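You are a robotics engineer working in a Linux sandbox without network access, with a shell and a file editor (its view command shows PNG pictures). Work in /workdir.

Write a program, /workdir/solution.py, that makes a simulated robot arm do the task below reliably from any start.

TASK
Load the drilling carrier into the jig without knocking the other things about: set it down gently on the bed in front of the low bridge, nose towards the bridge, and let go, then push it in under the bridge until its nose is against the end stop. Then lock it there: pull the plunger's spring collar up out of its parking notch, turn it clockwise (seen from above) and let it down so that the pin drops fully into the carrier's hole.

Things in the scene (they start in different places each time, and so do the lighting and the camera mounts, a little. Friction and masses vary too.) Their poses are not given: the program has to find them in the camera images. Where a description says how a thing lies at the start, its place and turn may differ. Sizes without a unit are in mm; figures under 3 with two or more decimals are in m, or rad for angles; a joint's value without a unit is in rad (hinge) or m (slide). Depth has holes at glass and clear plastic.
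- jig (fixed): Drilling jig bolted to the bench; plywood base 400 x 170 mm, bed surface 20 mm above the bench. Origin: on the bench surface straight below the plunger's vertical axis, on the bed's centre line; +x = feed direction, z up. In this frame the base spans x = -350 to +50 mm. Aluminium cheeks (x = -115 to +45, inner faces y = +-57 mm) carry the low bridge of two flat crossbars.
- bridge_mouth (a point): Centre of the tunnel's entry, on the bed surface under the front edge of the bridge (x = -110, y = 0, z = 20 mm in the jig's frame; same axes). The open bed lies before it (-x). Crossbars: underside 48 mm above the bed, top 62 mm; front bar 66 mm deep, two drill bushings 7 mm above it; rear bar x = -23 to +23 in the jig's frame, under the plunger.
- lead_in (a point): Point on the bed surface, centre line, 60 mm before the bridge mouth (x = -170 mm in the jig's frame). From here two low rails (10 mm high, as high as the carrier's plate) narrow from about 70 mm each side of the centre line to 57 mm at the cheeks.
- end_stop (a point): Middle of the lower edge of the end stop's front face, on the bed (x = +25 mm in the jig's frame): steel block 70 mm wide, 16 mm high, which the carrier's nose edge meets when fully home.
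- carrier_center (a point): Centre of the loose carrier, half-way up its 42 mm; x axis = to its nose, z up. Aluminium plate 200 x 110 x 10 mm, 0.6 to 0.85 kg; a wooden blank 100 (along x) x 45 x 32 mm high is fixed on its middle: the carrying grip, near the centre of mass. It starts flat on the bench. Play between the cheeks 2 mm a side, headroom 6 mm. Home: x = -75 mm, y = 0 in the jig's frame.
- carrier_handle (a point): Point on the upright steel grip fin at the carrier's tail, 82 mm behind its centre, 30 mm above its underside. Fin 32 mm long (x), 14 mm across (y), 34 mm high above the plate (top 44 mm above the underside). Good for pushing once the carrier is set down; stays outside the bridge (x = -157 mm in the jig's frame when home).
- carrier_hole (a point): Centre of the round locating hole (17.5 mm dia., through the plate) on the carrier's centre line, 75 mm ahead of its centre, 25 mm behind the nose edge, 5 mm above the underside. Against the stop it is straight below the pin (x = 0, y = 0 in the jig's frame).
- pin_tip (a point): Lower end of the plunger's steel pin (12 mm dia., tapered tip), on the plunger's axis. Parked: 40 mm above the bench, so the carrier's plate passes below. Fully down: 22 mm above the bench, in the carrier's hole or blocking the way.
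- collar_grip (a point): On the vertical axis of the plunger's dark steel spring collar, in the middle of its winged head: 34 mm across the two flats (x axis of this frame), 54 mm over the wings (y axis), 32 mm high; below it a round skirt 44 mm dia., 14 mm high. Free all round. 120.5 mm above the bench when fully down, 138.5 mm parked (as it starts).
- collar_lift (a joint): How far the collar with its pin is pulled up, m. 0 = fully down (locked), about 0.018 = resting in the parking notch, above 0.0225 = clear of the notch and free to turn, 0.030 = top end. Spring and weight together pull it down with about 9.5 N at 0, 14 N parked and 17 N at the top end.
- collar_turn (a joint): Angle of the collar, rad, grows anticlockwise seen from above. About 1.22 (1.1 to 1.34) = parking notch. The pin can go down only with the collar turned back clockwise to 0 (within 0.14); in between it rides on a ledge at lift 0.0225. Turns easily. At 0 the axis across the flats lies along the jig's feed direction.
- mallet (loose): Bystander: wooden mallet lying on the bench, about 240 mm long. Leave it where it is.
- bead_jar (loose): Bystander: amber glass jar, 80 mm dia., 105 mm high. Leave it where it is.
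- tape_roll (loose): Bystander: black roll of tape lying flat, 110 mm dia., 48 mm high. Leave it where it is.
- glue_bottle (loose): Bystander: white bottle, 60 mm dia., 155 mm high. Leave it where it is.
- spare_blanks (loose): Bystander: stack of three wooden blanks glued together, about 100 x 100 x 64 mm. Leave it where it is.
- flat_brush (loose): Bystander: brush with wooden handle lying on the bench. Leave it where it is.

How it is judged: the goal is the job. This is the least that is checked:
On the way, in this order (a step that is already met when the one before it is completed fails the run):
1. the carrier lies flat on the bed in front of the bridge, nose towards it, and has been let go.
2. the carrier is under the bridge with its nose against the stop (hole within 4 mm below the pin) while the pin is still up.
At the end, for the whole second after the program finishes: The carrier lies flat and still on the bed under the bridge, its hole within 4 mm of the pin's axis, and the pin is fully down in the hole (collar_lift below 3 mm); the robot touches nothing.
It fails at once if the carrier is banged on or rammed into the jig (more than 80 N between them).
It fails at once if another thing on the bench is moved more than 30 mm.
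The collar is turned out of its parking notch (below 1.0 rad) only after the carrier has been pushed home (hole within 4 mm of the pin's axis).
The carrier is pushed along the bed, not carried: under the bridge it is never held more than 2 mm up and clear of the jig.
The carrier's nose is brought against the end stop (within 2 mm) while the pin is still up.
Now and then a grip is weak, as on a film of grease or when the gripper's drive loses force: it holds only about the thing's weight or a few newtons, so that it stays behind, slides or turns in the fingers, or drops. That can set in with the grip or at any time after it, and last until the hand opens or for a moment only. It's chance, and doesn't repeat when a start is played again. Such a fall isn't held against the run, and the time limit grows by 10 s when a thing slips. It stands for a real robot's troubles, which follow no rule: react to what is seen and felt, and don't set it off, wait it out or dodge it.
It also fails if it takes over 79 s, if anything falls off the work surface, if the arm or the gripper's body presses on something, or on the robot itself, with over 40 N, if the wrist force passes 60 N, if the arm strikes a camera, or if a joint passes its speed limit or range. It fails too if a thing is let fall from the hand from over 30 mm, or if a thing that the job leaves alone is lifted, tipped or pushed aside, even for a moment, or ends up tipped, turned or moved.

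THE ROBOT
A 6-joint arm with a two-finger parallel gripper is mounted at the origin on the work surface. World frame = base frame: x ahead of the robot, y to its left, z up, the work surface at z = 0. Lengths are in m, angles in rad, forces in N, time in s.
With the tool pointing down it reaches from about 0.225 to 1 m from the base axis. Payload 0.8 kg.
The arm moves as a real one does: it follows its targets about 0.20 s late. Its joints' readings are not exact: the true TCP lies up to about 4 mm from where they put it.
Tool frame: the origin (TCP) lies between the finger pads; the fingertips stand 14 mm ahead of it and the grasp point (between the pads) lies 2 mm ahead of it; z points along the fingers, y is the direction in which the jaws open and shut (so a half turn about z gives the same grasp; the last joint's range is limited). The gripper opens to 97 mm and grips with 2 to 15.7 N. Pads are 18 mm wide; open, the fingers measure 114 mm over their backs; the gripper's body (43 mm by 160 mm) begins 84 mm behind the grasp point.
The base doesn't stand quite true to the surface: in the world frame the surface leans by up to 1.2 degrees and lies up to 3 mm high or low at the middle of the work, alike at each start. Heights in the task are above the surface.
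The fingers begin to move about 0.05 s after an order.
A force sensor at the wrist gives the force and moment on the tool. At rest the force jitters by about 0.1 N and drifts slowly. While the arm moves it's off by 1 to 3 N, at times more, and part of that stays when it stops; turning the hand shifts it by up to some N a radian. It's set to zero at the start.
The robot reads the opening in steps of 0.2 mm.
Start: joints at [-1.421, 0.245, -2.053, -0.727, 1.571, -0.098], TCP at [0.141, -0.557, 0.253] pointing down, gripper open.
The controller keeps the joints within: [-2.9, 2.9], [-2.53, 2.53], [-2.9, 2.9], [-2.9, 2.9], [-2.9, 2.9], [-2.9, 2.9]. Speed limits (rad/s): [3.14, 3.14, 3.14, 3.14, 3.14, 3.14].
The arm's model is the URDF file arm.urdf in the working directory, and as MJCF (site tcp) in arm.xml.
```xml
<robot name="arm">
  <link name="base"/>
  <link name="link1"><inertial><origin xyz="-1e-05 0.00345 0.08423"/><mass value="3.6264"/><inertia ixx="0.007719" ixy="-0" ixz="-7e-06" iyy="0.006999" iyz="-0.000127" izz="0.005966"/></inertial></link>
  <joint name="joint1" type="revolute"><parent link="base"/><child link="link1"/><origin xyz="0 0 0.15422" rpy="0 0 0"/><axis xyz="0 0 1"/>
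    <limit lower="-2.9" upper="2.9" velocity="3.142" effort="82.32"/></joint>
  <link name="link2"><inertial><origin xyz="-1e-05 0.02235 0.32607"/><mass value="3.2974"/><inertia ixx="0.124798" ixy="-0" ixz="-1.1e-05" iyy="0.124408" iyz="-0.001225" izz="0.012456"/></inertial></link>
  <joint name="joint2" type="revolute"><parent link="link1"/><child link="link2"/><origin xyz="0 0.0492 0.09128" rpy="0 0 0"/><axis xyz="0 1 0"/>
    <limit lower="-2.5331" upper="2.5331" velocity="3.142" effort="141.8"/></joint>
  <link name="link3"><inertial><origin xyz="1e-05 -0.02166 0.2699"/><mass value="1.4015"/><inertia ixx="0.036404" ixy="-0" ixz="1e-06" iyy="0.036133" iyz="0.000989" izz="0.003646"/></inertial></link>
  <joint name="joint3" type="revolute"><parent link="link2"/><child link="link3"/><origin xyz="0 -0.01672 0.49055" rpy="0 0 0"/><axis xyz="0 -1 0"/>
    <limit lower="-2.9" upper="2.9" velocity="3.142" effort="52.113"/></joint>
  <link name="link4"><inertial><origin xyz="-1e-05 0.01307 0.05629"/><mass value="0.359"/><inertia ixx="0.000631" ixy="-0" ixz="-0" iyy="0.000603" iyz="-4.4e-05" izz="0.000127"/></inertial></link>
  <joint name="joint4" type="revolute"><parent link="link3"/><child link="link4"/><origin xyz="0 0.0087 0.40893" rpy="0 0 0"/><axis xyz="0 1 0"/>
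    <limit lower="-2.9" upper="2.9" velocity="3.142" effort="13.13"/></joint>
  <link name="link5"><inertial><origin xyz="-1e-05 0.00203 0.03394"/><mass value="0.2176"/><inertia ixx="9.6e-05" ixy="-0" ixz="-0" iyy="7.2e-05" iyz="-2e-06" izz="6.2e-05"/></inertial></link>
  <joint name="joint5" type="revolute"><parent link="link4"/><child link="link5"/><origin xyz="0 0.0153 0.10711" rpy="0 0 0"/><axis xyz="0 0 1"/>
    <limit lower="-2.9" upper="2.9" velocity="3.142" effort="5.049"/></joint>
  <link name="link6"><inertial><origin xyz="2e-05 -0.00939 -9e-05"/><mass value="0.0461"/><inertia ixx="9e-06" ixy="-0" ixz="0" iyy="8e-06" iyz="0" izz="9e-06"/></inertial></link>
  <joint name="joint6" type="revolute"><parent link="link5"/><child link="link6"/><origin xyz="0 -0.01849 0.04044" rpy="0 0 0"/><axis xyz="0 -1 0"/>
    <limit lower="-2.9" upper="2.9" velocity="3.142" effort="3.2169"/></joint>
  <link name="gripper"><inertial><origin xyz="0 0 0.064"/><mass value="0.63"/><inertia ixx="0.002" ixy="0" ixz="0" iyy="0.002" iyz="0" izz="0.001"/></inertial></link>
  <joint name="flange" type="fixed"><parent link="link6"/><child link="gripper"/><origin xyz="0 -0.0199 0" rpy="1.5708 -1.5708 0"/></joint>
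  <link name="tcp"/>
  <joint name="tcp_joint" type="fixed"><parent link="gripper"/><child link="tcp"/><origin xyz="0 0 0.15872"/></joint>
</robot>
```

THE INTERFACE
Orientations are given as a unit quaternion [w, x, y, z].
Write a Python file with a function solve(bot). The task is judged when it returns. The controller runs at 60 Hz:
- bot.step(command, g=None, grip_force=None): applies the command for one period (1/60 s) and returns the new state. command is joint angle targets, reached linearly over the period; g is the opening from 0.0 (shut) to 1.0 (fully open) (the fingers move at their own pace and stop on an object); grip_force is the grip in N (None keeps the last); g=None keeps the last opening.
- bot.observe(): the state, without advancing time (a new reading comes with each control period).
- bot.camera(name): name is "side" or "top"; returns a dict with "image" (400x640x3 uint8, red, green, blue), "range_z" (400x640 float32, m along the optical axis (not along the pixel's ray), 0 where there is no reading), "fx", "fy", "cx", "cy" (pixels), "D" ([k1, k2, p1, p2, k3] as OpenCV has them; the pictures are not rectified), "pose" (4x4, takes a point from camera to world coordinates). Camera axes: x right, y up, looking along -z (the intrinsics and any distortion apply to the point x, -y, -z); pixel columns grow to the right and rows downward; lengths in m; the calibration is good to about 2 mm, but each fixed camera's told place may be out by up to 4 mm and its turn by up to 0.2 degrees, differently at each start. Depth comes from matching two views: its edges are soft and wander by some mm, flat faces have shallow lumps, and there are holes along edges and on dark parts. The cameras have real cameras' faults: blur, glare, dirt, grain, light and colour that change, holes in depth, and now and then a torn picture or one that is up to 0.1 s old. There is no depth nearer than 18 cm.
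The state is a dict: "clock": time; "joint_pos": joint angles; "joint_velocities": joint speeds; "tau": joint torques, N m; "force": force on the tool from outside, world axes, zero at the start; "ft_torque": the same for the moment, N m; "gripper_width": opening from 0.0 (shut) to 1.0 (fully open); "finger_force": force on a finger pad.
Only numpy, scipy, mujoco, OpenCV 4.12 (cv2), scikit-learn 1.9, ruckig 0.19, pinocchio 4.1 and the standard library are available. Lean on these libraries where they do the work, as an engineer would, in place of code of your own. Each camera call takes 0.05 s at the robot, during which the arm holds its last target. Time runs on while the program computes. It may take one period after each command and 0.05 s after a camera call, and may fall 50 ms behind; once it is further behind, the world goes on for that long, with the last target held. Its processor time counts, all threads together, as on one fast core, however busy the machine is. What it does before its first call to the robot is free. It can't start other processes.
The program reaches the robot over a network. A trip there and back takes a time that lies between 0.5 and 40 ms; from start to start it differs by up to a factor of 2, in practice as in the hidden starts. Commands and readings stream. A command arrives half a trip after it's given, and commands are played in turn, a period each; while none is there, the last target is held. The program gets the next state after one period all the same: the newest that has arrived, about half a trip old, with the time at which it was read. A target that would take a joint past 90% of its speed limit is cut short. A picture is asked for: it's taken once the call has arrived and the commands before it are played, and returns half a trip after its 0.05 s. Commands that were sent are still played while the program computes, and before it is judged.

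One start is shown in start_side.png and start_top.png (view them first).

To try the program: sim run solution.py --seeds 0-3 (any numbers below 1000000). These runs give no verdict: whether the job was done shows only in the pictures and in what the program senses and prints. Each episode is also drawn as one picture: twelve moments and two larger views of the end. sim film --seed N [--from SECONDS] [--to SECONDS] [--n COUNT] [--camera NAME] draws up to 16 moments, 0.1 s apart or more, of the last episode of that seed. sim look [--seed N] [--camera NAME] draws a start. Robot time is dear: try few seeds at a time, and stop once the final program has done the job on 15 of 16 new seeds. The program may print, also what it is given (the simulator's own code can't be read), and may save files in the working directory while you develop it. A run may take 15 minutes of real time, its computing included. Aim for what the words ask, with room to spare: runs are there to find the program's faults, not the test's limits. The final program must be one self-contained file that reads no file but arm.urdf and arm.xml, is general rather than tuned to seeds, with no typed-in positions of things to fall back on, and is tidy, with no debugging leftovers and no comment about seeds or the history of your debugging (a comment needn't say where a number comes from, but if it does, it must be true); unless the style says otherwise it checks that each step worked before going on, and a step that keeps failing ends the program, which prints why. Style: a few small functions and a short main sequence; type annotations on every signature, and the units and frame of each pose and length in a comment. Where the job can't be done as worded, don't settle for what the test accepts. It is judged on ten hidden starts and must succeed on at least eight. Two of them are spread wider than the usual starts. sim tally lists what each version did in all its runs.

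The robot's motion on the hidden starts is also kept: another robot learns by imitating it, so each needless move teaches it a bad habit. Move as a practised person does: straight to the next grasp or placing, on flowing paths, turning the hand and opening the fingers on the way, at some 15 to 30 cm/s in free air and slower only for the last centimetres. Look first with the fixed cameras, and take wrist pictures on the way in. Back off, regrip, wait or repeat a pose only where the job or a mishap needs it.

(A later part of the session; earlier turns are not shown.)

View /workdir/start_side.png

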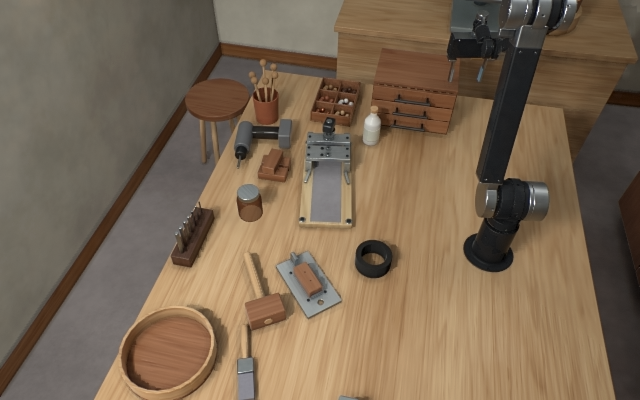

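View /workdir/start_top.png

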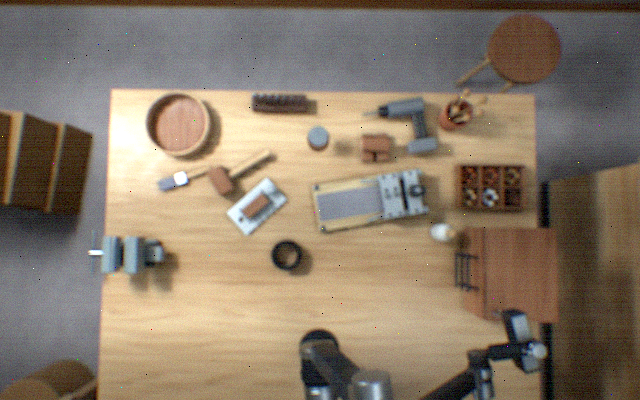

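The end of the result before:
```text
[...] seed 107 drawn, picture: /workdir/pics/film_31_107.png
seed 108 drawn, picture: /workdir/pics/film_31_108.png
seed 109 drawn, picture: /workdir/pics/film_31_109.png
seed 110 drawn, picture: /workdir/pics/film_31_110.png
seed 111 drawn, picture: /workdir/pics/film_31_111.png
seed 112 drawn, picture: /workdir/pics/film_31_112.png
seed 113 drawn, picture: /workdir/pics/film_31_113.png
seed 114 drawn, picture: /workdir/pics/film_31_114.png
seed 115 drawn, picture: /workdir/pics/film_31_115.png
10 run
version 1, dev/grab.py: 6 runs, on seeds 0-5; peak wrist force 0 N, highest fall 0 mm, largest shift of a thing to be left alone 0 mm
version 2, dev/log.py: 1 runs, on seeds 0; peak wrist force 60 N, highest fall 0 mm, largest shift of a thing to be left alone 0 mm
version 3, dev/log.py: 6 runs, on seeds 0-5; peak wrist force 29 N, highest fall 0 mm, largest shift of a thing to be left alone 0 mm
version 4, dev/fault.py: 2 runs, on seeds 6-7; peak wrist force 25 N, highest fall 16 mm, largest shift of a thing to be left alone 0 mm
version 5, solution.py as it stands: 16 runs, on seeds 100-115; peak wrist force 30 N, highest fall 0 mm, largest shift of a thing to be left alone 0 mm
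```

```bash
cd /workdir; python - <<'E'
import cv2,glob,numpy as np
f=sorted(glob.glob('pics/film_*_1[01][0-9].png'),key=lambda s:s[-7:])
t=[cv2.resize(cv2.imread(x)[745:955,810:1020],(420,420),interpolation=cv2.INTER_CUBIC) for x in f]
cv2.imwrite('/tmp/a.png',np.vstack([np.hstack(t[i:i+4]) for i in range(0,16,4)]))
E
grep -n -i "seed\|mark(" solution.py; rm -rf __pycache__
```

View /tmp/a.png

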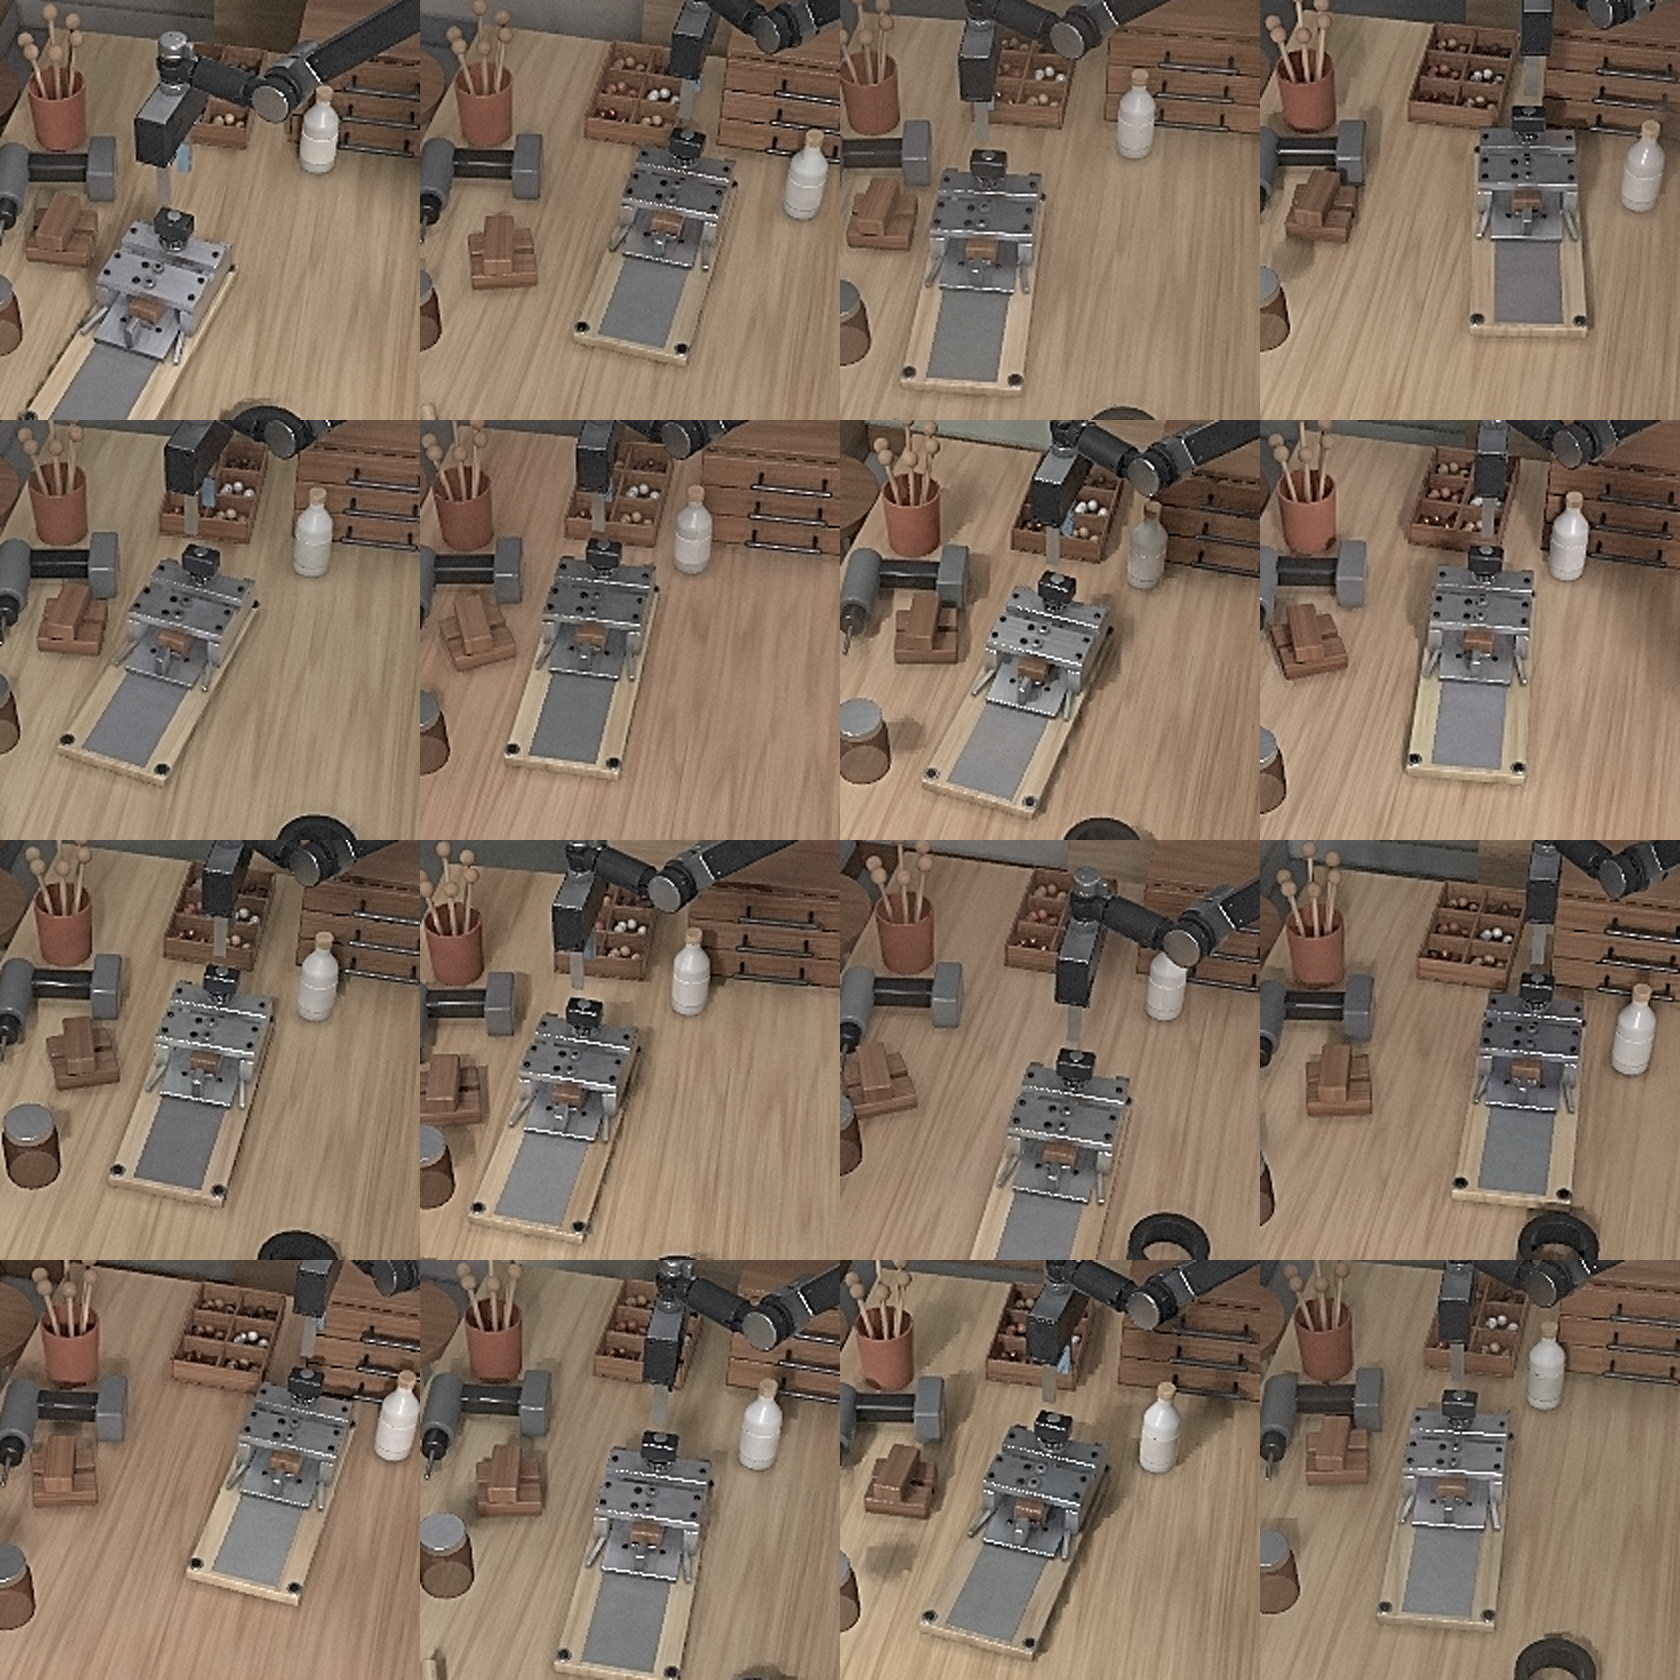

